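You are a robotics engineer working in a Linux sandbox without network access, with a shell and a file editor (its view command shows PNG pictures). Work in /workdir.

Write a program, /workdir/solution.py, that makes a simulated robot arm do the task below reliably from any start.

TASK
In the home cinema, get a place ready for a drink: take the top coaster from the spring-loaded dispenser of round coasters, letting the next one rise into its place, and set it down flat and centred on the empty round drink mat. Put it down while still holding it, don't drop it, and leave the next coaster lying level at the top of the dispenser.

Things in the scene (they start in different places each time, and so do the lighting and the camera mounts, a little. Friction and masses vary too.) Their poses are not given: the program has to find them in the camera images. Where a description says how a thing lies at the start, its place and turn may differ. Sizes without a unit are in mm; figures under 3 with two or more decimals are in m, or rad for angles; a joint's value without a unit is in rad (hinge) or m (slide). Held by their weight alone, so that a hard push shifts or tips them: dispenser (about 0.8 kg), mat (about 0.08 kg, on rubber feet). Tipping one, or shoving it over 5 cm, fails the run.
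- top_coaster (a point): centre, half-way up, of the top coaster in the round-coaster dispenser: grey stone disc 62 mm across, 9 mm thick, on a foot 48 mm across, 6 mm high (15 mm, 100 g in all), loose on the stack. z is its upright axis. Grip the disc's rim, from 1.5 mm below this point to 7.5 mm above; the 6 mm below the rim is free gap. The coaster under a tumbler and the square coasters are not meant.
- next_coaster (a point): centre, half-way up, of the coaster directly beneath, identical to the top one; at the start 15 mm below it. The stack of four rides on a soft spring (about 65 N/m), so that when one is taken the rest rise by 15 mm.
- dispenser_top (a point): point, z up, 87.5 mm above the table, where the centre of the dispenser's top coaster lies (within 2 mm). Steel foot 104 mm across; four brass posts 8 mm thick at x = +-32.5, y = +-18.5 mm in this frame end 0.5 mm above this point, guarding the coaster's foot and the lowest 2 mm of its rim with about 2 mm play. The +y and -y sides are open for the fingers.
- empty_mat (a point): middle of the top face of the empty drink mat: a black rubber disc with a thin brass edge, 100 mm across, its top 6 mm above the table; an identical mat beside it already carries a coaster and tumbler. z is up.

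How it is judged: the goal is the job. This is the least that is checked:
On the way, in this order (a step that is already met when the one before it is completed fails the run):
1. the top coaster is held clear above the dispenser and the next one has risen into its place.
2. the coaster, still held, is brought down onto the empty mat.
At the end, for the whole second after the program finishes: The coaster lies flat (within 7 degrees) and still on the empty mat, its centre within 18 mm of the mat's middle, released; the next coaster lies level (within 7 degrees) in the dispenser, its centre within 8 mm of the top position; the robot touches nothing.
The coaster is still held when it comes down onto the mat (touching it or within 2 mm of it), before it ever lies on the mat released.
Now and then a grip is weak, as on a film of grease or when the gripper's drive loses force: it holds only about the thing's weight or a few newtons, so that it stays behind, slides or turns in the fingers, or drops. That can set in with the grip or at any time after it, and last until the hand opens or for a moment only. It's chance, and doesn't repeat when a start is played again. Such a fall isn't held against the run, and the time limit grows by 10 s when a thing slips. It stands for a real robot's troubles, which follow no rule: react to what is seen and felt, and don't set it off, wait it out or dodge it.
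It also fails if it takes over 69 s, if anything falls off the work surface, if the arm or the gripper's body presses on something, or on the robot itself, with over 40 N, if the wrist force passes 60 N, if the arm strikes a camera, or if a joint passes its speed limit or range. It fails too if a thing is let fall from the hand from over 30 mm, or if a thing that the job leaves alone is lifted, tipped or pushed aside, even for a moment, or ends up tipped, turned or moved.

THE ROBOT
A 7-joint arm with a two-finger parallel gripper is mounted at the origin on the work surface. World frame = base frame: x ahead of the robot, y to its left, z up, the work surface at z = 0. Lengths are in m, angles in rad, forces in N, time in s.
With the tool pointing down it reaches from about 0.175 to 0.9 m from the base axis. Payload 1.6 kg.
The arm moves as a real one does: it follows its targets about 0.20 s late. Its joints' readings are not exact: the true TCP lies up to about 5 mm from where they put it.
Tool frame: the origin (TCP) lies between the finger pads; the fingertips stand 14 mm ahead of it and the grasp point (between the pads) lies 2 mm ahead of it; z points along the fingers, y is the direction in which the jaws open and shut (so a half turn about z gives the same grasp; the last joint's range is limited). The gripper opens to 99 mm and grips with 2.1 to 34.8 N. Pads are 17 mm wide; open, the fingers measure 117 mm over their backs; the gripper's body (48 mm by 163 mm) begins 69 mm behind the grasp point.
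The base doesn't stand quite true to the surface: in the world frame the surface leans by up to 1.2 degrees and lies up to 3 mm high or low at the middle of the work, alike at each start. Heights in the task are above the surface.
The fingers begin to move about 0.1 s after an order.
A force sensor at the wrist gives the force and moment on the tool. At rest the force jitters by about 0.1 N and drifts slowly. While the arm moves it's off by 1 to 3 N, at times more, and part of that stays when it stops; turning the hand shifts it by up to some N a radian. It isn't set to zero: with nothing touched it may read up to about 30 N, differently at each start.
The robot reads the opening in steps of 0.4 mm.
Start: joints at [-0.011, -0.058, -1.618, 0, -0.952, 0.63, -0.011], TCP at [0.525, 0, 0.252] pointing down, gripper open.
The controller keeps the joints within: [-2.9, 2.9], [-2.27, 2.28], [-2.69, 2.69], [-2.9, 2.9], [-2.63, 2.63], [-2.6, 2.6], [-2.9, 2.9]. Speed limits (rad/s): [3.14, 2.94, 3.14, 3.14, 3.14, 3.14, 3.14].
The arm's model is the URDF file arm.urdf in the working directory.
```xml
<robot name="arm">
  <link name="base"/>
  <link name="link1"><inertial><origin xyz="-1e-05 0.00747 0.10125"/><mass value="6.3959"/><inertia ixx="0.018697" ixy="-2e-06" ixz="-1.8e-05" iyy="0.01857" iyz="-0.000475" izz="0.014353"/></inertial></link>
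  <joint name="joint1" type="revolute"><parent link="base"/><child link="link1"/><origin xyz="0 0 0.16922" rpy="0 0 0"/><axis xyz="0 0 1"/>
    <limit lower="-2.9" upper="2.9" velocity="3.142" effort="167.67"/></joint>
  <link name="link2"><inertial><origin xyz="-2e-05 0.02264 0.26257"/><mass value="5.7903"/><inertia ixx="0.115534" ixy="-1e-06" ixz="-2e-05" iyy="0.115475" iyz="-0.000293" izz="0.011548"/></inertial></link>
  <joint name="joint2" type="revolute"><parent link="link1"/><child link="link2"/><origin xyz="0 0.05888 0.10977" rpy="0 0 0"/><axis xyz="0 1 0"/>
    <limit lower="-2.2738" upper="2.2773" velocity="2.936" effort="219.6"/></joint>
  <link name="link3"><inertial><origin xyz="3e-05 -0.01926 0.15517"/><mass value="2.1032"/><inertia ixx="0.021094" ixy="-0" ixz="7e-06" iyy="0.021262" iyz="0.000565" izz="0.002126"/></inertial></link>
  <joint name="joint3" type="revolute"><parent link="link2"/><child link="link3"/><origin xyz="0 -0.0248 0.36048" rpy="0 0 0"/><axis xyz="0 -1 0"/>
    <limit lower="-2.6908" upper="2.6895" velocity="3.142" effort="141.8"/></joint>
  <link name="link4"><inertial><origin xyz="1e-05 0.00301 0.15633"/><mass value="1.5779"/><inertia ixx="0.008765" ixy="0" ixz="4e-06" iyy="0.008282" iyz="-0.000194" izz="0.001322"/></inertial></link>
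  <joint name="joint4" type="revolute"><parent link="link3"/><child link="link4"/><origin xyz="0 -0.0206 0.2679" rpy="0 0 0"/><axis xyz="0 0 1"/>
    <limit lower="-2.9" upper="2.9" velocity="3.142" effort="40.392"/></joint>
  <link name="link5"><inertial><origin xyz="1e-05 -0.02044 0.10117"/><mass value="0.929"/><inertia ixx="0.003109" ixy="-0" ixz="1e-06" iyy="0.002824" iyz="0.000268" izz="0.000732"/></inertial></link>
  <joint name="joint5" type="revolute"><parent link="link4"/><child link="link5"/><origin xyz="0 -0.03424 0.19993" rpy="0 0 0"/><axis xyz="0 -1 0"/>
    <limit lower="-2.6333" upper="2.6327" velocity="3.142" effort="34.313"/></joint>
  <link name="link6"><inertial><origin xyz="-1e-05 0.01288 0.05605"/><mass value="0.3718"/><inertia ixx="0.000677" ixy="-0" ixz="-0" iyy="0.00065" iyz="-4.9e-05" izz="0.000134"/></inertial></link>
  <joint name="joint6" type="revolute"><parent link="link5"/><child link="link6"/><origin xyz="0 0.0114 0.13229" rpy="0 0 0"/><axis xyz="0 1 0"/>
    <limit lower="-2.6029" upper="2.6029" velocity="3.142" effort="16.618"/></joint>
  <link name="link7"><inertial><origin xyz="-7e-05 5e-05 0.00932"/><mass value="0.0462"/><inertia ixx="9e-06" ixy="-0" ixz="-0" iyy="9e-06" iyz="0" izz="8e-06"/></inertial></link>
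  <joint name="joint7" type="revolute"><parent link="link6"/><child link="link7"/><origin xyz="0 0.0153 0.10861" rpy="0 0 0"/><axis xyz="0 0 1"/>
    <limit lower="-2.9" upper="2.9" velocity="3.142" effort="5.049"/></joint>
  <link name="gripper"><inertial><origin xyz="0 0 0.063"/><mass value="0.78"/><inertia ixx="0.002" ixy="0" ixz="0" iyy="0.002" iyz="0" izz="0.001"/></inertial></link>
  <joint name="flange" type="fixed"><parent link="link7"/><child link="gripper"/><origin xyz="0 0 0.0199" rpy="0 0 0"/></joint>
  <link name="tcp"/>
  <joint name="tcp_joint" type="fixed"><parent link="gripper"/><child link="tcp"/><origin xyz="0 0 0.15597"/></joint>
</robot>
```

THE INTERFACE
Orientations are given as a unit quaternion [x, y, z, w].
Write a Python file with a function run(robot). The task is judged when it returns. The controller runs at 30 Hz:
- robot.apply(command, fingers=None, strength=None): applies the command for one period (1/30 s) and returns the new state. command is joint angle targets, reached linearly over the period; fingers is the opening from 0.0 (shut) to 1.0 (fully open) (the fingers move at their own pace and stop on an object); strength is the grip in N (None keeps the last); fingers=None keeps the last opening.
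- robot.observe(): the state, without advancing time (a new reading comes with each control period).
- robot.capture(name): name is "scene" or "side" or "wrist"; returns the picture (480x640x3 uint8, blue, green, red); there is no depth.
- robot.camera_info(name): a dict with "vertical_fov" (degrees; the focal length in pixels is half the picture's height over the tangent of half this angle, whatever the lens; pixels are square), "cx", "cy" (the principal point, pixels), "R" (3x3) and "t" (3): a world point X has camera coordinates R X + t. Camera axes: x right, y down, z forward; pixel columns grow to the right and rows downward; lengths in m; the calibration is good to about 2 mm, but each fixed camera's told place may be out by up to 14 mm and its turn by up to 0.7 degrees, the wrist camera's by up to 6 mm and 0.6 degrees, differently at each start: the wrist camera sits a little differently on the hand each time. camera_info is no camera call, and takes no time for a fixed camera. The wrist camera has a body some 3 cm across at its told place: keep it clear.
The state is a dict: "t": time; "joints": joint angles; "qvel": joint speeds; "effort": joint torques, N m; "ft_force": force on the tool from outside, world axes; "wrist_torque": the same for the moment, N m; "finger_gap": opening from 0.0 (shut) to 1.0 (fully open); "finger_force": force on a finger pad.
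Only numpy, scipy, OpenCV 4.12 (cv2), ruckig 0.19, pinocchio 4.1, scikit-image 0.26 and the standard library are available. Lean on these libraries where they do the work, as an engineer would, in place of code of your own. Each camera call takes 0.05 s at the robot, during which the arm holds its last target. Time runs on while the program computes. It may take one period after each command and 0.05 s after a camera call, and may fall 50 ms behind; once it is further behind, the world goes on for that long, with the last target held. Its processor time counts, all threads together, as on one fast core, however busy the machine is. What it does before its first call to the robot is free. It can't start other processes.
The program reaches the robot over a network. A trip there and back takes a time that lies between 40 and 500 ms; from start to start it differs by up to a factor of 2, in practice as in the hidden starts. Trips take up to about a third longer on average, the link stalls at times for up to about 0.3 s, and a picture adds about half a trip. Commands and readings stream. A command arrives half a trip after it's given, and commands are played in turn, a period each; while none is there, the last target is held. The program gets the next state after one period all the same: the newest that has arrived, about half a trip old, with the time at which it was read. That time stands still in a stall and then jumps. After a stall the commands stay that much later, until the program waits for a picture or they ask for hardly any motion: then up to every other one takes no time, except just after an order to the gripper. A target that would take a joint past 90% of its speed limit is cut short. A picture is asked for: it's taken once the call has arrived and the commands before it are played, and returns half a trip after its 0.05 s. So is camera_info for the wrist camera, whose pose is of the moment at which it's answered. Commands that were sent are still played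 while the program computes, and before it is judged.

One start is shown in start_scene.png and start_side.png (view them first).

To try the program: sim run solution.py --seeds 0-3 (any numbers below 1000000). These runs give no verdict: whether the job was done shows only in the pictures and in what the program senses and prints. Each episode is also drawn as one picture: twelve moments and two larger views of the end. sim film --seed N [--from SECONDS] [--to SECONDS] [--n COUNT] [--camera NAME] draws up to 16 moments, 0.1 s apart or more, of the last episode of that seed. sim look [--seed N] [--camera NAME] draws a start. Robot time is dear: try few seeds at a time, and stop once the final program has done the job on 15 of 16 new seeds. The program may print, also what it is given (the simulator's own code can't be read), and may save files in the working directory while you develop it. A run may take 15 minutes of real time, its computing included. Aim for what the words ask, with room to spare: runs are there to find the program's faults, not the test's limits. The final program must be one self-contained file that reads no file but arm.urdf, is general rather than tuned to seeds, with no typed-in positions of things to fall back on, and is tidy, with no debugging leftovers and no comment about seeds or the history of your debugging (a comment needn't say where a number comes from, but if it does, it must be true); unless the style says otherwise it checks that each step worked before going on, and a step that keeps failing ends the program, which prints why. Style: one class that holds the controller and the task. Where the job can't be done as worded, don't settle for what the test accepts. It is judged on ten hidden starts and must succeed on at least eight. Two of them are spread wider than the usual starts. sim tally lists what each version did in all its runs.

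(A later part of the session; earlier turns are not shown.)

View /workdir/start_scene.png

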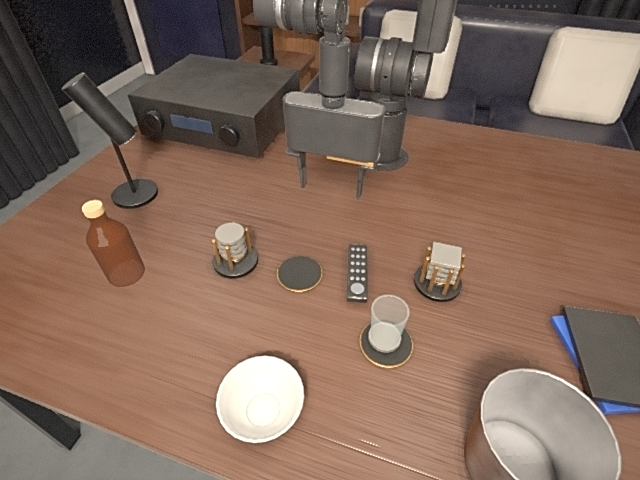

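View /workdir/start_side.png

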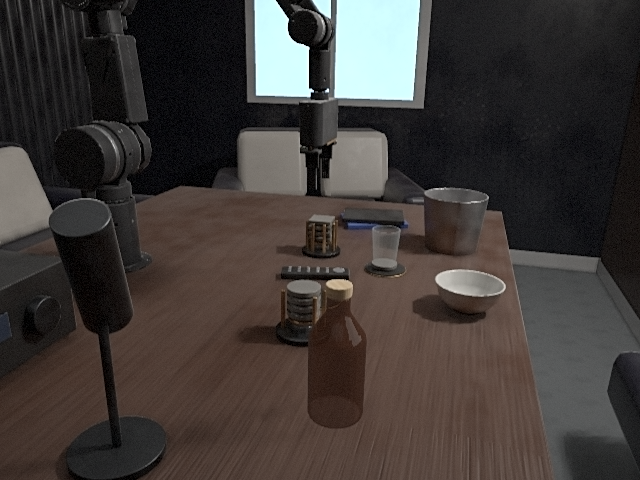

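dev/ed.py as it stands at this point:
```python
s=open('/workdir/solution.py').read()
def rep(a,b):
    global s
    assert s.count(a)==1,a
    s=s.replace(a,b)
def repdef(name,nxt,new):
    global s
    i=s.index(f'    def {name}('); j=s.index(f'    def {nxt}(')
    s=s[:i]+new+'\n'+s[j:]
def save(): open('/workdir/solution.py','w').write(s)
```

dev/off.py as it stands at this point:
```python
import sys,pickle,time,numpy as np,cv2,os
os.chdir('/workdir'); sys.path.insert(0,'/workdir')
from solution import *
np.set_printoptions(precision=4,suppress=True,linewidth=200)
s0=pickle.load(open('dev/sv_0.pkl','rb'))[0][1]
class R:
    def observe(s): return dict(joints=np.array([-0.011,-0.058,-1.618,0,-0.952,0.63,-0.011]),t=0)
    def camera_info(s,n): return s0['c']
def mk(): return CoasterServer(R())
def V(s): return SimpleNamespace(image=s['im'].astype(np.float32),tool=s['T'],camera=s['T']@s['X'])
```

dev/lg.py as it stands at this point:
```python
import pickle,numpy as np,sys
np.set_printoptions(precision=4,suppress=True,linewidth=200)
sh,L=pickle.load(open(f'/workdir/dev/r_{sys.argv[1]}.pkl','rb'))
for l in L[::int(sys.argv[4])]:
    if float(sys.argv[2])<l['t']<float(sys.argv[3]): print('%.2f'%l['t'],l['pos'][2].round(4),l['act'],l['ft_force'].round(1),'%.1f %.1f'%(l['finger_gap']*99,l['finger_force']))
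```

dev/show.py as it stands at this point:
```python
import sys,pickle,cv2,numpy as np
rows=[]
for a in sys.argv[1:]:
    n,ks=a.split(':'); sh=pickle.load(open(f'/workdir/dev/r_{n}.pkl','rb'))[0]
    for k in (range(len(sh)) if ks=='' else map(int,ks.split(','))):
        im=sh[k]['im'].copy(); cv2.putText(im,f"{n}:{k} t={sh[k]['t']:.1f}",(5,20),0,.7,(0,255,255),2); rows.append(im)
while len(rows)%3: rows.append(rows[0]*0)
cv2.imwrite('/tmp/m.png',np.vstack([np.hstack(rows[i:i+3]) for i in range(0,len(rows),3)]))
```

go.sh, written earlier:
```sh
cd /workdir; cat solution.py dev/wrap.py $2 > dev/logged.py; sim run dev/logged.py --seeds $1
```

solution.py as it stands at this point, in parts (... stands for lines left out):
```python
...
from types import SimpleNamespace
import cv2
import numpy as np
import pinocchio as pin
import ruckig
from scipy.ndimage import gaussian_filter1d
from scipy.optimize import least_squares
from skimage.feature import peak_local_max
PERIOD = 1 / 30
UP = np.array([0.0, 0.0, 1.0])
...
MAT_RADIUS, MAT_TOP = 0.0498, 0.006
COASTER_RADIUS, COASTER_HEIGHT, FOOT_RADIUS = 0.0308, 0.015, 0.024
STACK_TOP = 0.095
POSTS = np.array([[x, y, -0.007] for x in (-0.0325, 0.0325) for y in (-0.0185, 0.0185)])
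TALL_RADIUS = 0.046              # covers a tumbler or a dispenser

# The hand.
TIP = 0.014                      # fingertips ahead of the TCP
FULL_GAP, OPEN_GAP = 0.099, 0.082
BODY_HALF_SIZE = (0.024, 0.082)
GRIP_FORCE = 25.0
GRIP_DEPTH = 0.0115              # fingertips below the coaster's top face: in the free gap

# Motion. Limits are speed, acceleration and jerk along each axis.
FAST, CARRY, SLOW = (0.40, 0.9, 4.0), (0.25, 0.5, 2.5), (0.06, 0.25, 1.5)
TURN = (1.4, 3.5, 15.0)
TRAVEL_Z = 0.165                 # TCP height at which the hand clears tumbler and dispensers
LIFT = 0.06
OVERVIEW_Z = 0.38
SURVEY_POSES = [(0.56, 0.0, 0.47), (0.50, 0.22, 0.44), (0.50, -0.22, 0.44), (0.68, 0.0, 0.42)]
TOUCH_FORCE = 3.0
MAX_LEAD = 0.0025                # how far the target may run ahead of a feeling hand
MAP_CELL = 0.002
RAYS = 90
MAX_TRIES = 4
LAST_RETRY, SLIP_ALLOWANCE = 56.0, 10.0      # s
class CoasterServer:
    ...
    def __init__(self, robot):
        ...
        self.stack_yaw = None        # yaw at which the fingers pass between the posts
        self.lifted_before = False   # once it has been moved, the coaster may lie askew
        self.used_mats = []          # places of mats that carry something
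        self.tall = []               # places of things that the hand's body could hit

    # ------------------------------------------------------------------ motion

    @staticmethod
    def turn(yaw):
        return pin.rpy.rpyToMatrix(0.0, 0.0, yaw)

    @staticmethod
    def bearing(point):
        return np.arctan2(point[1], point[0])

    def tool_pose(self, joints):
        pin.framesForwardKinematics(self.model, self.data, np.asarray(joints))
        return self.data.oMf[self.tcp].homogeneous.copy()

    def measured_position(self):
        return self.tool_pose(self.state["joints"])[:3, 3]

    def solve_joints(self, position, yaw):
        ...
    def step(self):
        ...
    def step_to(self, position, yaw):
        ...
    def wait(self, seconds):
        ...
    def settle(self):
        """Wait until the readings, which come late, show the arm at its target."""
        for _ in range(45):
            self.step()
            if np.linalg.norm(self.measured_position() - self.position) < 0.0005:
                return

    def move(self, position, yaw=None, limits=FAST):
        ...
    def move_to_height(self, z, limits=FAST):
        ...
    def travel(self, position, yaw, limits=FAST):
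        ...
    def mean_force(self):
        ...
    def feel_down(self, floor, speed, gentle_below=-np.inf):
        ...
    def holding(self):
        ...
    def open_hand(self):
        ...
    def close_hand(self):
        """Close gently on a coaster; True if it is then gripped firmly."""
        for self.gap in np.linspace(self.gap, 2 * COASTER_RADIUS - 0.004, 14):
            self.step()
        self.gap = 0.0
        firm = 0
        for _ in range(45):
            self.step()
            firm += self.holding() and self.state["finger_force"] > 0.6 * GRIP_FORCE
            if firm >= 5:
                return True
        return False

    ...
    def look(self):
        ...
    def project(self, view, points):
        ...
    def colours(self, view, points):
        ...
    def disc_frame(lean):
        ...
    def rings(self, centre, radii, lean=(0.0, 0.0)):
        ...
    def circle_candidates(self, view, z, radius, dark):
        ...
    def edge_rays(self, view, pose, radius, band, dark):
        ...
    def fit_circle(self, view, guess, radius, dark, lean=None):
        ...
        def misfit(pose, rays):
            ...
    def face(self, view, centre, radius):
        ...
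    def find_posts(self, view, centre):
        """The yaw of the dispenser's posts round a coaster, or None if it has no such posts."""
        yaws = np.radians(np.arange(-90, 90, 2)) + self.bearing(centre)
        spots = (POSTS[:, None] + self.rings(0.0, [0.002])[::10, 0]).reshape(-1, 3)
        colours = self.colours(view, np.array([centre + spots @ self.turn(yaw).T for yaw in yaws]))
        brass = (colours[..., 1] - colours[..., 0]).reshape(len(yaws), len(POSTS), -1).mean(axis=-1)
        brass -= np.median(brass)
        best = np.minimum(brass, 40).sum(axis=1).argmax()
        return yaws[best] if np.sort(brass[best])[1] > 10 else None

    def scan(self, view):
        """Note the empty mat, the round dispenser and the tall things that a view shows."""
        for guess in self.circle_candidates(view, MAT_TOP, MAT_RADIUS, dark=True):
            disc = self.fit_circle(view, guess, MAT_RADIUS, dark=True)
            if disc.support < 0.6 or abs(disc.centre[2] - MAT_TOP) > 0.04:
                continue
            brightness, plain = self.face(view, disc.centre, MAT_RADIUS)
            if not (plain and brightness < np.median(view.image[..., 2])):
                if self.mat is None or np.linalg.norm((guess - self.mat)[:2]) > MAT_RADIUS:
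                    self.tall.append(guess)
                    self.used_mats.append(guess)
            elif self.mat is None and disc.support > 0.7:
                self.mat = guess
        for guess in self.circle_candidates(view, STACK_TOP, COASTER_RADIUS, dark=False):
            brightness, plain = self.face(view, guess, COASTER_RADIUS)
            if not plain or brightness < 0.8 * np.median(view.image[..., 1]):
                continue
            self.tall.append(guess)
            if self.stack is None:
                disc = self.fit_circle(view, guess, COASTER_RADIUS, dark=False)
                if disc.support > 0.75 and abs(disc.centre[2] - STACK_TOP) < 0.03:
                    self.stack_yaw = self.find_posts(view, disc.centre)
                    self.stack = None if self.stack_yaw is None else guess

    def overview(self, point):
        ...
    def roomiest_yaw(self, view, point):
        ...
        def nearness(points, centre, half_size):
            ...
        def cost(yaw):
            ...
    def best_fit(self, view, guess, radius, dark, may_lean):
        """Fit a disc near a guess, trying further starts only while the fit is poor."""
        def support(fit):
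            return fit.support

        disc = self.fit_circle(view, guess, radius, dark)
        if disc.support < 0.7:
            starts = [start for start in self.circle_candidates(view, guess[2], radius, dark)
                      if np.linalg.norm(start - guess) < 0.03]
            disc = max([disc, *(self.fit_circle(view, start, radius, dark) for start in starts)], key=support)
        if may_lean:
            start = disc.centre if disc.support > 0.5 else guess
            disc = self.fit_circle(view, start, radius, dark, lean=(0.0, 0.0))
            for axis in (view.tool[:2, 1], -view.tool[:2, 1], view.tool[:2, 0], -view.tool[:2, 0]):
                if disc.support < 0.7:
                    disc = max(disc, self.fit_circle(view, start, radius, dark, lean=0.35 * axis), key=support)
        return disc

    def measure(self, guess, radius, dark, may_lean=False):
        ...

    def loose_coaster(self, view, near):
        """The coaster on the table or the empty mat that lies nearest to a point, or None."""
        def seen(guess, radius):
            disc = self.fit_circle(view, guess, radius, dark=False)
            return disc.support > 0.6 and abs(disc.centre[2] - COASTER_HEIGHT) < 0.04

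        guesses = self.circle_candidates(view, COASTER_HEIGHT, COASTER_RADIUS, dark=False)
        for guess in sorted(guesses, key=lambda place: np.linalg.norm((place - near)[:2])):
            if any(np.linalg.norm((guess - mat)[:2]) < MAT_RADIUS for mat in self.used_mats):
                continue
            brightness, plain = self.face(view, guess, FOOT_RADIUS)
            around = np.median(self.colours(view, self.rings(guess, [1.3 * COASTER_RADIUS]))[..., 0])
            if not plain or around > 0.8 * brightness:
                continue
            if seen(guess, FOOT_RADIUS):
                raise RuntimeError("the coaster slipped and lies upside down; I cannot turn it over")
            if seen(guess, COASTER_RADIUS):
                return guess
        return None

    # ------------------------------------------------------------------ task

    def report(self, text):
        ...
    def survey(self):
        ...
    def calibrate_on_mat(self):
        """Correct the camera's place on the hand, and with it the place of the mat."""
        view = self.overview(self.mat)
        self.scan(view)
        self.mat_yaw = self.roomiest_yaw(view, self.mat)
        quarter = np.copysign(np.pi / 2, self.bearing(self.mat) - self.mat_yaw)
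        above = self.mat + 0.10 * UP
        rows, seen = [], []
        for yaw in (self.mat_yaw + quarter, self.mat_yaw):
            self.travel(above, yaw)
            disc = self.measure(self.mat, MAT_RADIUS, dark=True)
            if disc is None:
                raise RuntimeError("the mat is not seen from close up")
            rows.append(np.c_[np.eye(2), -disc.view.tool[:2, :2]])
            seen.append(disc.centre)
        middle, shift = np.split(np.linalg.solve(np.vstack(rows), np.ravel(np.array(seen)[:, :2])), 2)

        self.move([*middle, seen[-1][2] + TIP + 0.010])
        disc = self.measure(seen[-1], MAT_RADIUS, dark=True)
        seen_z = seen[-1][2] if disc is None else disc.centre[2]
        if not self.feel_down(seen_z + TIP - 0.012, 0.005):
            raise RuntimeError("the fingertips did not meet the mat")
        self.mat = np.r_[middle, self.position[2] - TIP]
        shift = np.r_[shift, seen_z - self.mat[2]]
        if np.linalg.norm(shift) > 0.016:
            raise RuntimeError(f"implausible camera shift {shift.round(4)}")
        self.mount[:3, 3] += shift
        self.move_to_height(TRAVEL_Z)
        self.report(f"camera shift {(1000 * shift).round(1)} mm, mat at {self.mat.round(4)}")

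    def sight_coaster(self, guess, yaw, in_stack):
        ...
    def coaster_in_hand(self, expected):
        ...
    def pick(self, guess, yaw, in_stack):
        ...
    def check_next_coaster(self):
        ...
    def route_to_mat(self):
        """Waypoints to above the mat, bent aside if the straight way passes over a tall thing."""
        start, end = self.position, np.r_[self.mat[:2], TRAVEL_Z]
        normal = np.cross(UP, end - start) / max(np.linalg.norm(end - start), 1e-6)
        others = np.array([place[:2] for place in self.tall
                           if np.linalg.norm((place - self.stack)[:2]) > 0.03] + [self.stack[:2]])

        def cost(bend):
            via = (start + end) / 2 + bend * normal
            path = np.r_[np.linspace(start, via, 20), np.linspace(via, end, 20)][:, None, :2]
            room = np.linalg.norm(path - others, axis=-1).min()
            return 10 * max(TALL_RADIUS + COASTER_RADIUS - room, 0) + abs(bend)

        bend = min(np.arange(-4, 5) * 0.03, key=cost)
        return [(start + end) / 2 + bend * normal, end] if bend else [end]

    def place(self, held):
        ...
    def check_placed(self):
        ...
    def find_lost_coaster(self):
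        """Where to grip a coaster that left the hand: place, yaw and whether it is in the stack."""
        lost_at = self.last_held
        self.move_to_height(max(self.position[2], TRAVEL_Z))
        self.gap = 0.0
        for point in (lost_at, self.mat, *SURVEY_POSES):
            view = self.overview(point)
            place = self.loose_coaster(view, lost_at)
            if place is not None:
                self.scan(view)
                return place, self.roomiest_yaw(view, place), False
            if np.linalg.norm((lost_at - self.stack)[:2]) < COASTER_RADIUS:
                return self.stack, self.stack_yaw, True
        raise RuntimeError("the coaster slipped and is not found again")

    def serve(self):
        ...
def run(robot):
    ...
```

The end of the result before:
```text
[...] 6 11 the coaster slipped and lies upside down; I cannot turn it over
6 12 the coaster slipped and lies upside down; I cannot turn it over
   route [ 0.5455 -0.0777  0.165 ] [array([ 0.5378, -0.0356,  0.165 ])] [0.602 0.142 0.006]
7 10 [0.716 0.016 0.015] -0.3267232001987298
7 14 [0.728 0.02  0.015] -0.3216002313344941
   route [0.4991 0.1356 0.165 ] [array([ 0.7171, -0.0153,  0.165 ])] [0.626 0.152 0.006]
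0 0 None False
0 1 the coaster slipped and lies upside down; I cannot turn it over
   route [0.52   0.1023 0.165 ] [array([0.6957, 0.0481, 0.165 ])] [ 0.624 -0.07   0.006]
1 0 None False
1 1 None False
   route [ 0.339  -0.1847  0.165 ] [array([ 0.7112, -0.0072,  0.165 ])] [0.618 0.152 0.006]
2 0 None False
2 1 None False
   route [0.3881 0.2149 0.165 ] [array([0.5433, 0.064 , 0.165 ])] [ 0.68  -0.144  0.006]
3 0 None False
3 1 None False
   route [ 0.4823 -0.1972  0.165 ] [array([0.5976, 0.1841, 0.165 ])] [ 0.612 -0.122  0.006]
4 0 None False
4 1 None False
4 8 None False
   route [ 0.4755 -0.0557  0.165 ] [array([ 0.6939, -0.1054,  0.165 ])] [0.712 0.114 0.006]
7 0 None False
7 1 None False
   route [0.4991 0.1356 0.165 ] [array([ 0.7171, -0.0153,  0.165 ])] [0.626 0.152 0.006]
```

```bash
cd /workdir/dev; python3 - <<'E'
from ed import *
rep('''            if seen(guess, FOOT_RADIUS):
                raise RuntimeError("the coaster slipped and lies upside down; I cannot turn it over")
            if seen(guess, COASTER_RADIUS):
                return guess
        return None
''','''            if seen(guess, FOOT_RADIUS):
                upturned = True
            elif seen(guess, COASTER_RADIUS):
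                return guess
        if upturned:
            raise RuntimeError("the coaster slipped and lies upside down, and cannot be turned over")
        return None
''')
rep('''        guesses = self.circle_candidates(view, COASTER_H''','''        upturned = False
        guesses = self.circle_candidates(view, COASTER_H''')
rep('''            place = self.loose_coaster(view, lost_at)
            if place is not None:
                self.scan(view)
''','''            self.scan(view)
            place = self.loose_coaster(view, lost_at)
            if place is not None:
''')
save()
E
cat > t6.py <<'E'
from off import *
sh=pickle.load(open(f'dev/r_0.pkl','rb'))[0]; b=mk(); v=V(sh[1]); b.scan(v); print(b.stack,b.mat,b.used_mats)
for g in b.circle_candidates(v,.015,COASTER_RADIUS,False):
    d=b.fit_circle(v,g,.024,False); print(g,b.face(v,g,.024),np.median(b.colours(v,b.rings(g,[.04]))[...,0]),d.centre,d.support)
E
python3 t6.py; bash go.sh 10-17
```

```text
[0.52  0.194 0.095] [0.7   0.05  0.006] [array([ 0.628, -0.07 ,  0.006])]
[ 0.62  -0.074  0.015] (np.float32(193.71289), np.True_) 80.11719 [ 0.6455 -0.0517  0.1271] 0.9666666666666667
[0.436 0.036 0.015] (np.float32(172.22656), np.True_) 85.06445 [ 0.4155  0.0367 -0.0079] 0.6222222222222222
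[0.512 0.034 0.015] (np.float32(133.21875), np.False_) 113.88672 [ 0.5002  0.0254 -0.0114] 0.4222222222222222
[ 0.416 -0.284  0.015] (np.float32(195.0835), np.True_) 121.01904 [ 0.5342 -0.1847  0.1819] 0.6333333333333333
[0.478 0.216 0.015] (np.float32(152.00879), np.True_) 97.91406 [0.5679 0.1569 0.1874] 1.0
seed 10: ran (42.88 s, 0.32 s of it while the program computed)
  peaks (forces smoothed over 0.04 s; joint_speed as a share of its limit): {'wrist_N': 16.89, 'joint_speed': 0.45}
  printed:
      4.6 s  mat near [0.558 0.18 ], dispenser near [0.402 0.15 ]
     18.4 s  camera shift [-4.3 -4.1 -4.7] mm, mat at [0.5602 0.1732 0.0107]
     27.5 s  coaster lifted: [ 0.3 -0.2  0. ] mm from where it was gripped, tilted 1.6 degrees
     29.5 s  next coaster [-0.5 -0.5 -0.2] mm from the top position, tilted 0.6 degrees
     38.2 s  coaster on the mat, fingertips 6.6 mm above it
     41.2 s  coaster [0.9 0.4 0.5] mm from the mat's middle, tilted 0.8 degrees
     41.2 s  done
    log 10
seed 11: ran (38.03 s, 0.16 s of it while the program computed)
  peaks (forces smoothed over 0.04 s; joint_speed as a share of its limit): {'wrist_N': 15.02, 'joint_speed': 0.56}
  printed:
      2.1 s  mat near [0.594 0.072], dispenser near [0.366 0.334]
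     14.9 s  camera shift [-5.9  2.6 -4.4] mm, mat at [0.5986 0.0776 0.0099]
     23.3 s  coaster lifted: [0.4 0.7 0.9] mm from where it was gripped, tilted 1.4 degrees
     25.0 s  next coaster [ 0.7  0.2 -3.3] mm from the top position, tilted 0.6 degrees
     33.9 s  coaster on the mat, fingertips 3.8 mm above it
     36.5 s  coaster [ 0.7 -0.8  1. ] mm from the mat's middle, tilted 0.5 degrees
     36.5 s  done
    log 8
seed 12: ran (41.88 s, 0.23 s of it while the program computed)
  peaks (forces smoothed over 0.04 s; joint_speed as a share of its limit): {'wrist_N': 17.61, 'joint_speed': 0.45}
  printed:
      2.3 s  mat near [ 0.572 -0.054], dispenser near [ 0.49  -0.288]
     17.2 s  camera shift [ 0.9 -1.   1.4] mm, mat at [ 0.5718 -0.0576  0.0088]
     26.2 s  coaster lifted: [ 0.3 -0.2  0.5] mm from where it was gripped, tilted 1.5 degrees
     28.2 s  next coaster [-1.2  0.   0.4] mm from the top position, tilted 0.9 degrees
     37.4 s  coaster on the mat, fingertips 4.2 mm above it
     40.3 s  coaster [ 0.5 -0.2  1.9] mm from the mat's middle, tilted 1.3 degrees
     40.3 s  done
    log 9
seed 13: ran (55.83 s, 0.37 s of it while the program computed)
  peaks (forces smoothed over 0.04 s; joint_speed as a share of its limit): {'wrist_N': 14.57, 'joint_speed': 0.45}
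  printed:
      2.4 s  mat near [ 0.684 -0.032], dispenser near [ 0.438 -0.214]
     17.1 s  camera shift [-0.6  3.8 -0. ] mm, mat at [ 0.6815 -0.0261  0.009 ]
     26.9 s  the coaster is not where it should be: looking for it
     38.8 s  coaster lifted: [-0.  1. -1.] mm from where it was gripped, tilted 1.6 degrees
     40.8 s  next coaster [-1.  -0.9 -0.1] mm from the top position, tilted 0.6 degrees
     51.1 s  coaster on the mat, fingertips 1.9 mm above it
     54.2 s  coaster [0.9 0.3 1.6] mm from the mat's middle, tilted 1.2 degrees
     54.2 s  done
    log 11
seed 14: ran (40.84 s, 0.16 s of it while the program computed)
  peaks (forces smoothed over 0.04 s; joint_speed as a share of its limit): {'wrist_N': 13.88, 'joint_speed': 0.58}
  printed:
      2.2 s  mat near [ 0.706 -0.022], dispenser near [ 0.418 -0.214]
     15.9 s  camera shift [-3.3  0.9 -1. ] mm, mat at [ 0.708  -0.0211  0.009 ]
     24.9 s  coaster lifted: [ 0.7 -0.   0.2] mm from where it was gripped, tilted 0.8 degrees
     26.7 s  next coaster [-0.2 -1.  -1.5] mm from the top position, tilted 0.7 degrees
     36.5 s  coaster on the mat, fingertips 3.1 mm above it
     39.3 s  coaster [ 0.6 -0.1  1. ] mm from the mat's middle, tilted 0.6 degrees
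     39.3 s  done
    log 12
seed 15: ran (40.51 s, 0.18 s of it while the program computed)
  peaks (forces smoothed over 0.04 s; joint_speed as a share of its limit): {'wrist_N': 14.14, 'joint_speed': 0.52}
  printed:
      2.1 s  mat near [0.666 0.12 ], dispenser near [0.498 0.356]
     16.6 s  camera shift [-1.  -5.9  1.9] mm, mat at [0.6679 0.113  0.0101]
     25.1 s  coaster lifted: [0.8 0.3 2.2] mm from where it was gripped, tilted 1.7 degrees
     26.8 s  next coaster [ 0.8  0.3 -0.4] mm from the top position, tilted 1.1 degrees
     36.1 s  coaster on the mat, fingertips 4.2 mm above it
     39.0 s  coaster [ 0.3 -0.7  1. ] mm from the mat's middle, tilted 1.3 degrees
     39.0 s  done
    log 13
seed 16: ran (47.24 s, 0.56 s of it while the program computed)
  peaks (forces smoothed over 0.04 s; joint_speed as a share of its limit): {'wrist_N': 14.91, 'joint_speed': 0.45}
  printed:
      9.1 s  mat near [ 0.616 -0.016], dispenser near [ 0.474 -0.366]
     22.5 s  camera shift [-4.5 -0.5  0.3] mm, mat at [ 0.6211 -0.0155  0.0092]
     31.3 s  coaster lifted: [0.2 0.5 0.3] mm from where it was gripped, tilted 1.1 degrees
     33.1 s  next coaster [-1.9 -0.7 -0.4] mm from the top position, tilted 0.2 degrees
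     43.0 s  coaster on the mat, fingertips 4.7 mm above it
     45.7 s  coaster [-0.4  0.3  0.9] mm from the mat's middle, tilted 0.7 degrees
     45.7 s  done
    log 14
seed 17: ran (43.68 s, 0.29 s of it while the program computed)
  peaks (forces smoothed over 0.04 s; joint_speed as a share of its limit): {'wrist_N': 14.52, 'joint_speed': 0.45}
  printed:
      4.3 s  mat near [ 0.64 -0.12], dispenser near [0.43  0.154]
     19.4 s  camera shift [ 2.6 -0.5  1. ] mm, mat at [ 0.637  -0.1171  0.0084]
     28.3 s  coaster lifted: [-0.   0.7 -0.4] mm from where it was gripped, tilted 0.2 degrees
     30.2 s  next coaster [ 1.5  1.2 -1.7] mm from the top position, tilted 1.1 degrees
     39.4 s  coaster on the mat, fingertips 3.3 mm above it
     42.1 s  coaster [ 0.6 -0.6  1.6] mm from the mat's middle, tilted 0.4 degrees
     42.1 s  done
    log 15
seed 10 drawn, picture: /workdir/pics/film_23_10.png
seed 11 drawn, picture: /workdir/pics/film_23_11.png
seed 12 drawn, picture: /workdir/pics/film_23_12.png
seed 13 drawn, picture: /workdir/pics/film_23_13.png
seed 14 drawn, picture: /workdir/pics/film_23_14.png
seed 15 drawn, picture: /workdir/pics/film_23_15.png
seed 16 drawn, picture: /workdir/pics/film_23_16.png
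seed 17 drawn, picture: /workdir/pics/film_23_17.png
8 run
```

```bash
cd /workdir; python3 dev/lg.py 11 24.3 26.6 2; echo; python3 - <<'E'
import pickle,numpy as np
for n in range(8,16):
    sh,L=pickle.load(open(f'/workdir/dev/r_{n}.pkl','rb'))
    H=[l for l in L if l['gap']==0 and l['t']>20 and l['finger_gap']>.55 and l['finger_gap']<.64]
    print(n,[(round(l['t'],1),round(l['finger_force'],1)) for l in H if l['finger_force']<20][:40], sorted({round(l['finger_gap']*99,1) for l in H}))
E
python3 dev/show.py 10:0,-4,-2 14:0,1,2 11:7,8,10
```

View /tmp/m.png

```text
24.35 0.099 [ 0.4392 -0.2078  0.099 ] [-1.  13.6  3.5] 71.0 0.0
24.39 0.099 [ 0.4392 -0.2078  0.099 ] [-1.  13.3  3.4] 68.7 0.0
24.49 0.099 [ 0.4392 -0.2078  0.099 ] [-1.3 12.7  3.8] 63.2 0.0
24.57 0.099 [ 0.4392 -0.2078  0.099 ] [-1.1 13.1  3.6] 61.2 25.0
24.62 0.099 [ 0.4392 -0.2078  0.099 ] [-1.  13.2  3.4] 61.2 25.0
24.69 0.099 [ 0.4392 -0.2078  0.099 ] [-1.  13.2  3.4] 61.2 25.0
24.76 0.0992 [ 0.4392 -0.2078  0.099 ] [-1.1 13.3  3.6] 61.6 5.7
24.83 0.1001 [ 0.4392 -0.2078  0.099 ] [-1.  13.3  3.6] 61.6 4.2
24.90 0.1021 [ 0.4392 -0.2078  0.099 ] [-0.9 13.3  3.7] 61.6 4.1
24.94 0.1051 [ 0.4392 -0.2078  0.099 ] [-1.1 13.5  3.6] 61.6 4.1
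25.02 0.1088 [ 0.4392 -0.2078  0.099 ] [-1.  13.5  3.6] 61.6 4.1
25.09 0.1128 [ 0.4392 -0.2078  0.099 ] [-1.2 13.4  3.6] 61.6 4.1
25.15 0.1168 [ 0.4392 -0.2078  0.099 ] [-1.2 13.3  3.6] 61.6 4.1
25.23 0.1208 [ 0.4392 -0.2078  0.099 ] [-1.4 13.2  3.5] 61.6 4.1
25.30 0.1248 [ 0.4392 -0.2078  0.099 ] [-1.  13.4  3.5] 61.6 4.1
25.35 0.1288 [ 0.4392 -0.2078  0.099 ] [-0.9 13.5  3.5] 61.6 4.1
25.43 0.1328 [ 0.439  -0.2077  0.0995] [-0.9 12.6  3.3] 61.6 4.1
25.48 0.1368 [ 0.4388 -0.2076  0.1004] [-0.5 12.9  3.1] 61.6 4.1
25.55 0.1408 [ 0.4387 -0.2076  0.1033] [-1.2 12.8  1.9] 61.6 4.1
25.62 0.1448 [ 0.4389 -0.2077  0.1069] [-1.1 12.3  1.7] 61.6 4.1
25.63 0.1488 [ 0.439  -0.2077  0.1079] [-0.7 12.4  2.5] 61.6 4.1
25.76 0.1525 [ 0.4394 -0.2079  0.1156] [-0.3 13.6  4. ] 60.8 3.9
25.81 0.1556 [ 0.4395 -0.2079  0.1187] [-0.6 13.1  4.6] 36.9 0.0
25.89 0.1577 [ 0.4395 -0.208   0.1237] [-1.5 12.9  3.9] 7.1 0.0
25.96 0.1587 [ 0.4394 -0.2079  0.1276] [-1.1 13.8  3.9] 1.6 0.0
26.03 0.159 [ 0.4394 -0.2079  0.1319] [-1.2 13.1  2.3] 0.4 0.0
26.10 0.159 [ 0.4393 -0.2079  0.1359] [-1.9 13.1  2.9] 0.4 0.0
26.17 0.159 [ 0.4393 -0.2079  0.1398] [-0.3 13.9  2.7] 0.4 0.0
26.19 0.159 [ 0.4393 -0.2079  0.1413] [-1.1 13.1  3. ] 0.4 0.0
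26.29 0.159 [ 0.4393 -0.2079  0.1472] [-1.  13.   3.6] 0.4 0.0
26.35 0.159 [ 0.4394 -0.2079  0.1505] [-1.1 13.2  4.1] 0.4 0.0
26.43 0.159 [ 0.4395 -0.2079  0.1541] [-1.9 13.6  3.8] 0.4 0.0

8 [(21.0, 0.0), (21.0, 19.7)] [61.2, 61.6, 62.4]
9 [(23.7, 0.0), (23.8, 0.1)] [61.2, 62.0, 63.2]
10 [(28.3, 14.7), (28.3, 9.6), (28.3, 8.6)] [61.2, 61.6]
11 [(24.5, 0.0), (24.7, 14.0), (24.8, 5.7), (24.8, 4.5), (24.8, 4.2), (24.9, 4.1), (24.9, 4.1), (24.9, 4.1), (24.9, 4.1), (25.0, 4.1), (25.0, 4.1), (25.1, 4.1), (25.1, 4.1), (25.1, 4.1), (25.1, 4.1), (25.2, 4.1), (25.2, 4.1), (25.3, 4.1), (25.3, 4.1), (25.3, 4.1), (25.4, 4.1), (25.4, 4.1), (25.4, 4.1), (25.5, 4.1), (25.5, 4.1), (25.5, 4.1), (25.6, 4.1), (25.6, 4.1), (25.6, 4.1), (25.6, 4.1), (25.6, 4.1), (25.7, 4.1), (25.8, 3.9), (25.8, 0.8), (36.2, 0.0)] [55.0, 60.8, 61.2, 61.6, 62.0, 63.2]
12 [] [61.2]
13 [(22.7, 0.3), (22.7, 19.8)] [61.2, 61.6, 63.2]
14 [(28.9, 0.0)] [61.2, 62.4]
15 [(25.8, 4.6)] [61.2, 61.6]
```

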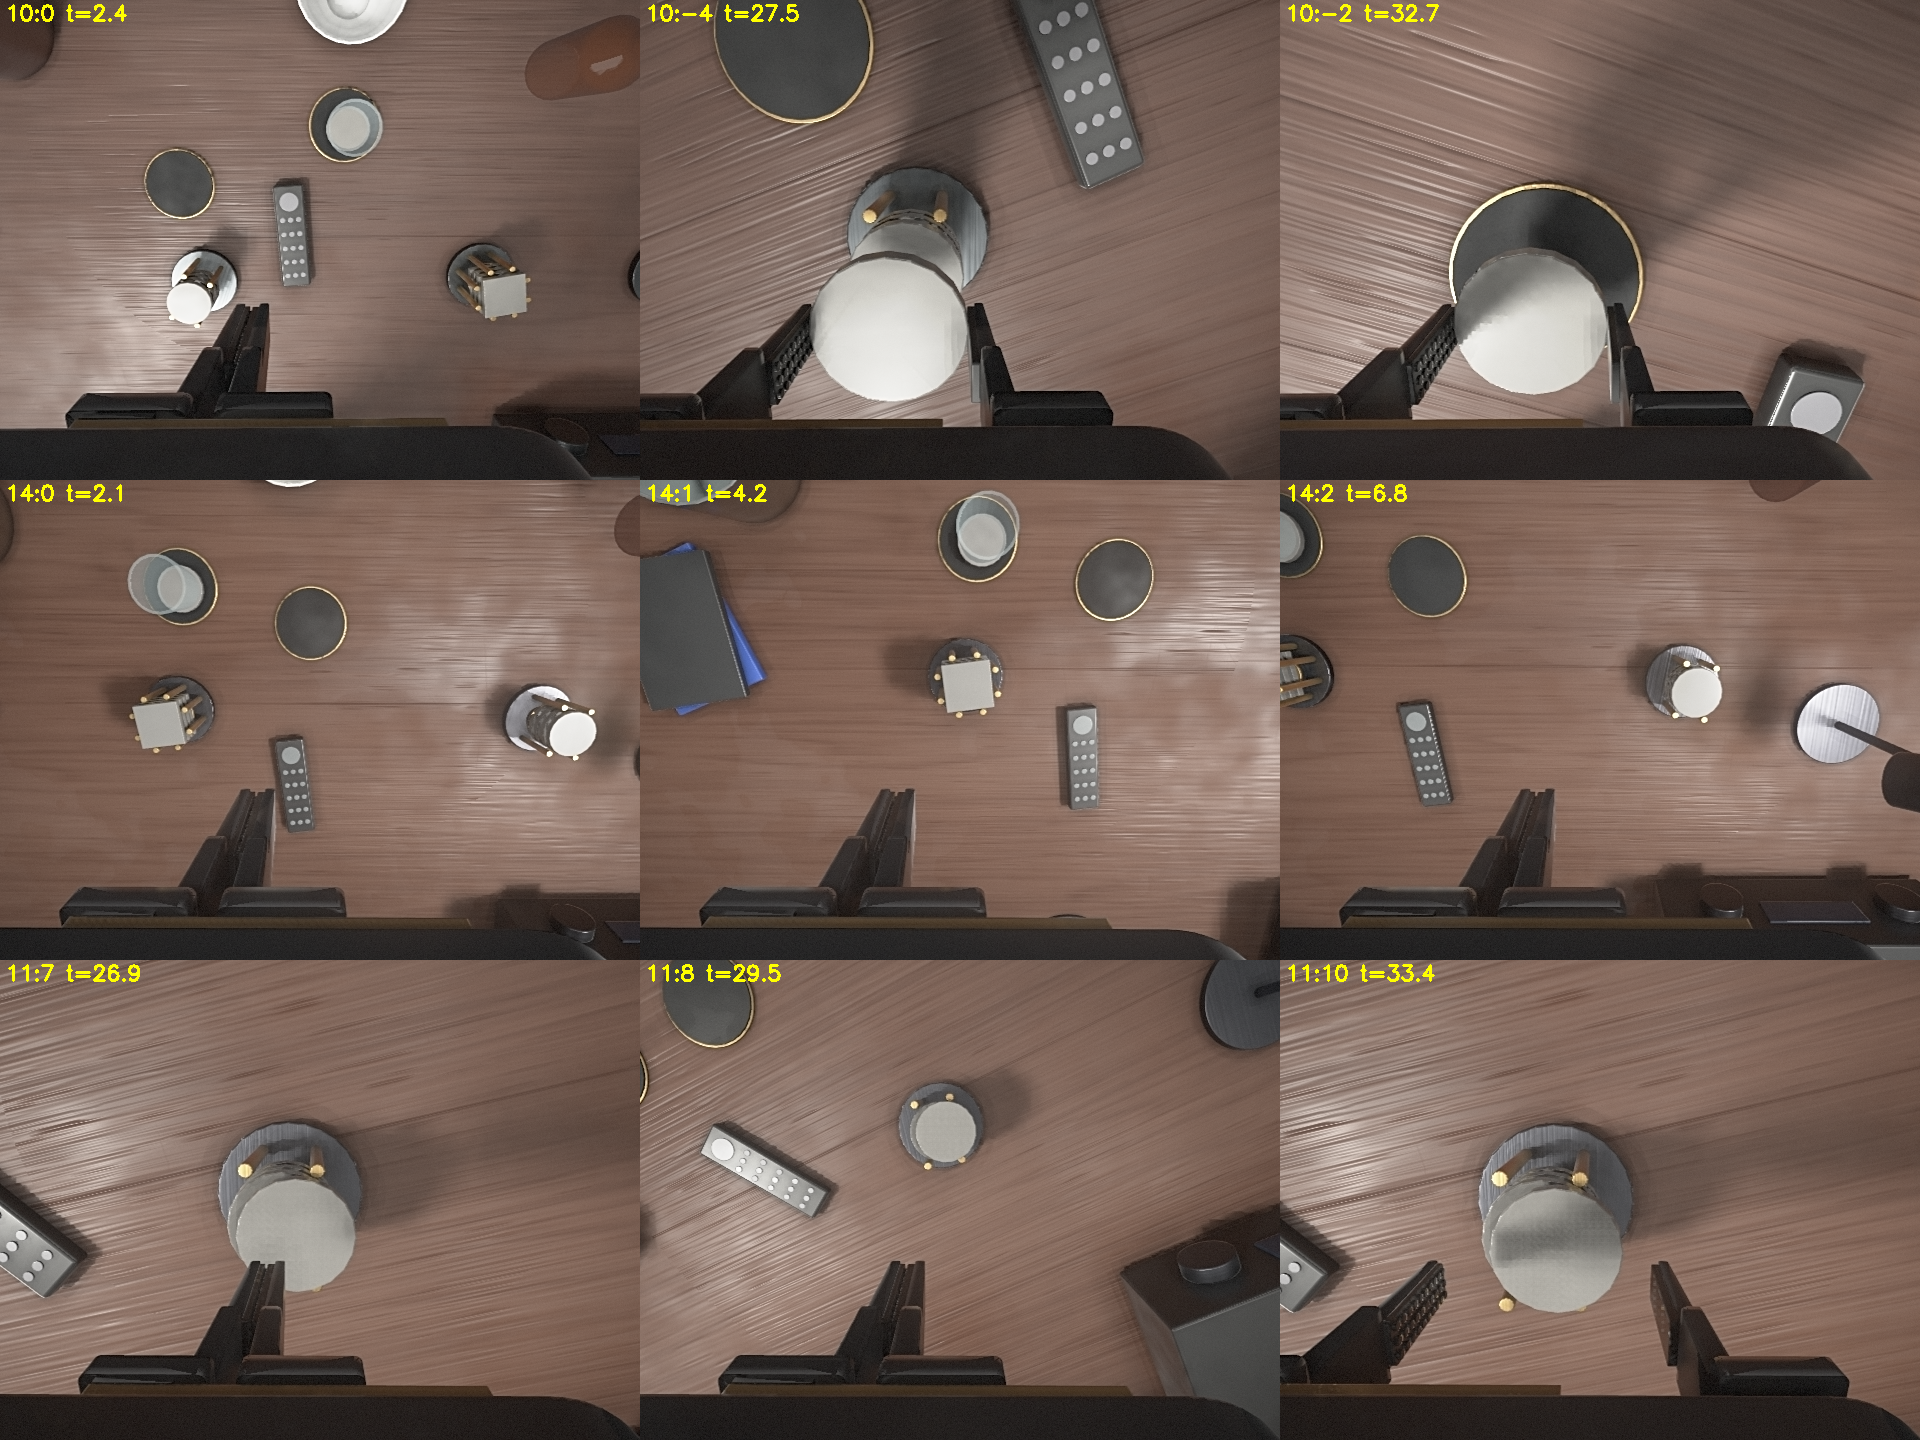

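```bash
cd /workdir/dev; python3 - <<'E'
from ed import *
rep('GRIP_DEPTH = 0.0115              #','GRIP_DEPTH = 0.011               #')
rep('''        brass = (colours[..., 1] - colours[..., 0]).reshape(len(yaws), len(POSTS), -1).mean(axis=-1)
        brass -= np.median(brass)
''','''        colours = colours.reshape(len(yaws), len(POSTS), -1, 3).mean(axis=2)
        blue, green, red = np.moveaxis(colours - np.median(colours, axis=(0, 1)), -1, 0)
        brass = green - blue + 0.25 * red        # yellow, or white in a glare
''')
rep('''            firm += self.holding() and self.state["finger_force"] > 0.6 * GRIP_FORCE
            if firm >= 5:
''','''            firm = firm + 1 if self.holding() and self.state["finger_force"] > 0.6 * GRIP_FORCE else 0
            if firm >= 12:
''')
rep('''        firm = 0
        for _ in range(45):''','''        firm = 0
        for _ in range(54):''')
rep('''        def seen(guess, radius):
            disc = self.fit_circle(view, guess, radius, dark=False)
            return disc.support > 0.6 and''','''        def seen(guess, radius, support):
            disc = self.fit_circle(view, guess, radius, dark=False)
            return disc.support > support and''')
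rep('seen(guess, FOOT_RADIUS)','seen(guess, FOOT_RADIUS, 0.75)')
rep('seen(guess, COASTER_RADIUS)','seen(guess, COASTER_RADIUS, 0.6)')
rep('''            if any(np.linalg.norm((guess - mat)[:2]) < MAT_RADIUS for mat in self.used_mats):
                continue
''','''            if any(self.apart(guess, mat) < MAT_RADIUS < self.apart(self.mat, mat) for mat in self.used_mats):
                continue
''')
rep('''                if self.mat is None or np.linalg.norm((guess - self.mat)[:2]) > MAT_RADIUS:
                    self.tall.append(guess)
                    self.used_mats.append(guess)
''','''                self.tall.append(guess)
                self.used_mats.append(guess)
''')
rep('''    def tool_pose(''','''    @staticmethod
    def apart(a, b):
        """Distance across the table."""
        return np.hypot(a[0] - b[0], a[1] - b[1])

    def tool_pose(''')
import re,ed
ed.s=re.sub(r'np\.linalg\.norm\(\(([\w.]+) - ([\w.]+)\)\[:2\]\)',r'self.apart(\1, \2)',ed.s)
rep('''        others = np.array([place[:2] for place in self.tall
                           if self.apart(place, self.stack) > 0.03] + [self.stack[:2]])
''','''        others = np.array([place[:2] for place in [*self.tall, self.stack]
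                           if min(self.apart(place, start), self.apart(place, end)) > 0.065]).reshape(-1, 2)
''')
rep('axis=-1).min()\n','axis=-1).min(initial=np.inf)\n')
rep('''            start = disc.centre if disc.support > 0.5 else guess
            disc = self.fit''','''            level = disc
            start = level.centre if level.support > 0.5 else guess
            disc = self.fit''')
rep('''lean=0.35 * axis), key=support)
''','''lean=0.35 * axis), key=support)
            if disc.tilt < 3 and level.support > disc.support - 0.1:
                disc.centre = level.centre       # steadier, with fewer unknowns
''')
save()
E
cat > t7.py <<'E'
from off import *
for n in range(16):
    sh=pickle.load(open(f'dev/r_{n}.pkl','rb'))[0]; st=sh[-1]['stack']; o=[]
    for s in sh[:8]:
        v=V(s); b=mk()
        if v.tool[2,3]>.3:
            b.scan(v); o.append('%s%s'%('M' if b.mat is not None and b.apart(b.mat,sh[-1]['mat'])<.02 else '-' if b.mat is None else 'BADM', '-' if b.stack is None else 'S%.2f'%b.stack_yaw if b.apart(b.stack,st)<.02 else 'BADS'))
        elif b.apart(v.tool[:3,3],st)<.02:
            y=b.find_posts(v,b.fit_circle(v,st,COASTER_RADIUS,False).centre); o.append('c%s'%(y and round(y,2)))
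    print(n,o)
E
python3 t7.py
cat > inj_mid.py < <(sed 's/np.linalg.norm((L\[.pos.\]-mat)\[:2\])<0.11/np.linalg.norm((L["pos"]-st)[:2])>DIST/' inj_carry.py); sed 's/DIST/0.13/' inj_mid.py > inj_a.py;  sed 's/DIST/0.088/' inj_mid.py > inj_b.py; bash go.sh 20-21 dev/inj_a.py; bash go.sh 22-23 dev/inj_b.py
```

```text
0 ['MS-0.41', 'MS-0.41', 'c-0.41', 'c-0.41', 'cNone']
1 ['MS0.09', 'M-', 'c0.09', 'c0.05', 'cNone']
2 ['MS-0.45', 'MS-0.42', 'c-0.45', 'c-0.45', 'cNone']
3 ['MS0.44', 'M-', 'c0.44', 'c0.44', 'cNone']
4 ['MS-0.26', 'MS-0.19', 'c-0.23', 'c-0.23', 'cNone']
5 ['MS-0.12', 'MS-0.12', 'c-0.15', 'c-0.15', 'c-0.15']
6 ['MS-0.30', 'MS-0.30', 'c-0.33', 'c-0.3', 'cNone']
7 ['MS0.28', 'MS0.29', 'c0.25', 'c0.25', 'c0.25']
8 ['MS-0.49', 'MS-0.49', 'c-0.48', 'c-0.48', 'cNone']
9 ['MS-0.33', 'MS-0.33', 'c-0.33', 'c-0.33', 'cNone']
10 ['MS-0.34', 'MS-0.37', 'M-', 'c-0.39', 'c-0.36']
11 ['MS-0.24', 'MS-0.24', 'c-0.27', 'c-0.23', 'cNone']
12 ['MS0.37', 'MS0.37', 'c0.33', 'c0.37', 'cNone']
13 ['MS-0.48', 'MS-0.48', 'c-0.49', 'c-0.45', 'cNone']
14 ['MS-0.14', 'M-', 'MS-0.17', 'MS-0.17', 'MS-0.17']
15 ['MS-0.14', 'MS-0.18', 'M-', 'c-0.18', 'c-0.14']
seed 20: ran (55.82 s, 0.28 s of it while the program computed)
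  peaks (forces smoothed over 0.04 s; joint_speed as a share of its limit): {'wrist_N': 13.03, 'joint_speed': 0.64}
  printed:
      2.1 s  mat near [ 0.65  -0.058], dispenser near [ 0.386 -0.272]
     15.2 s  camera shift [-1.5 -0.1  0.6] mm, mat at [ 0.653  -0.0587  0.0088]
     24.1 s  coaster lifted: [ 0.1 -0.3  0. ] mm from where it was gripped, tilted 0.6 degrees
     25.8 s  next coaster [-1.2 -0.9 -2.7] mm from the top position, tilted 0.5 degrees
    INJECT 26.4833 [ 0.44949417 -0.15014466  0.165     ]
     27.6 s  the coaster is not where it should be: looking for it
     41.9 s  coaster lifted: [ 0.1 -0.1  0.1] mm from where it was gripped, tilted 1.5 degrees
     51.7 s  coaster on the mat, fingertips 3.5 mm above it
     54.3 s  coaster [0.2 0.1 1.2] mm from the mat's middle, tilted 0.9 degrees
     54.3 s  done
    log 17
seed 21: ran (57.73 s, 0.28 s of it while the program computed)
  peaks (forces smoothed over 0.04 s; joint_speed as a share of its limit): {'wrist_N': 13.26, 'joint_speed': 0.51}
  printed:
      2.1 s  mat near [ 0.688 -0.038], dispenser near [0.388 0.282]
     15.9 s  camera shift [ 1.3  0.9 -0.2] mm, mat at [ 0.6854 -0.0333  0.009 ]
     24.8 s  coaster lifted: [-0.1  0.6 -0.4] mm from where it was gripped, tilted 1.0 degrees
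     26.6 s  next coaster [ 0.8  0.2 -1.3] mm from the top position, tilted 0.8 degrees
    INJECT 27.275 [0.41469182 0.15104826 0.165     ]
     28.7 s  the coaster is not where it should be: looking for it
     43.9 s  coaster lifted: [-0.1  0.5 -0.4] mm from where it was gripped, tilted 1.0 degrees
     53.6 s  coaster on the mat, fingertips 4.1 mm above it
     56.2 s  coaster [ 0.1 -0.3  0.2] mm from the mat's middle, tilted 0.6 degrees
     56.2 s  done
    log 16
seed 20 drawn, picture: /workdir/pics/film_25_20.png
seed 21 drawn, picture: /workdir/pics/film_25_21.png
2 run
seed 22: ran (61.23 s, 0.23 s of it while the program computed)
  peaks (forces smoothed over 0.04 s; joint_speed as a share of its limit): {'wrist_N': 13.68, 'joint_speed': 0.45}
  printed:
      2.3 s  mat near [0.7   0.154], dispenser near [ 0.41  -0.218]
     16.1 s  camera shift [-3.1  1.2 -4.2] mm, mat at [0.6995 0.155  0.0105]
     26.0 s  coaster lifted: [ 0.1  0.5 -0.3] mm from where it was gripped, tilted 0.6 degrees
    INJECT 26.875 [ 0.38334176 -0.13383258  0.1647909 ]
     28.0 s  next coaster [-0.2 -0.6  0.2] mm from the top position, tilted 0.8 degrees
     28.0 s  the coaster is not where it should be: looking for it
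     45.3 s  coaster lifted: [0.7 0.6 0.5] mm from where it was gripped, tilted 1.1 degrees
     56.6 s  coaster on the mat, fingertips 4.5 mm above it
     59.6 s  coaster [ 0.5 -0.1  1.1] mm from the mat's middle, tilted 0.5 degrees
     59.6 s  done
    log 19
seed 23: ran (56.69 s, 0.37 s of it while the program computed)
  peaks (forces smoothed over 0.04 s; joint_speed as a share of its limit): {'wrist_N': 13.32, 'joint_speed': 0.45}
  printed:
      2.1 s  mat near [0.686 0.1  ], dispenser near [0.516 0.36 ]
     17.0 s  camera shift [-2.5  1.   3.5] mm, mat at [0.6885 0.1014 0.01  ]
     25.7 s  coaster lifted: [0.5 0.4 0.5] mm from where it was gripped, tilted 0.3 degrees
    INJECT 26.5333 [0.46998391 0.28129173 0.16497028]
     27.5 s  next coaster [ 1.  -0.2 -0.8] mm from the top position, tilted 0.8 degrees
     27.5 s  the coaster is not where it should be: looking for it
     42.6 s  coaster lifted: [0.1 0.2 0.4] mm from where it was gripped, tilted 0.3 degrees
     52.5 s  coaster on the mat, fingertips 4.0 mm above it
     55.2 s  coaster [ 0.1 -0.3  0.4] mm from the mat's middle, tilted 0.7 degrees
     55.2 s  done
    log 18
seed 22 drawn, picture: /workdir/pics/film_27_22.png
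seed 23 drawn, picture: /workdir/pics/film_27_23.png
2 run
```

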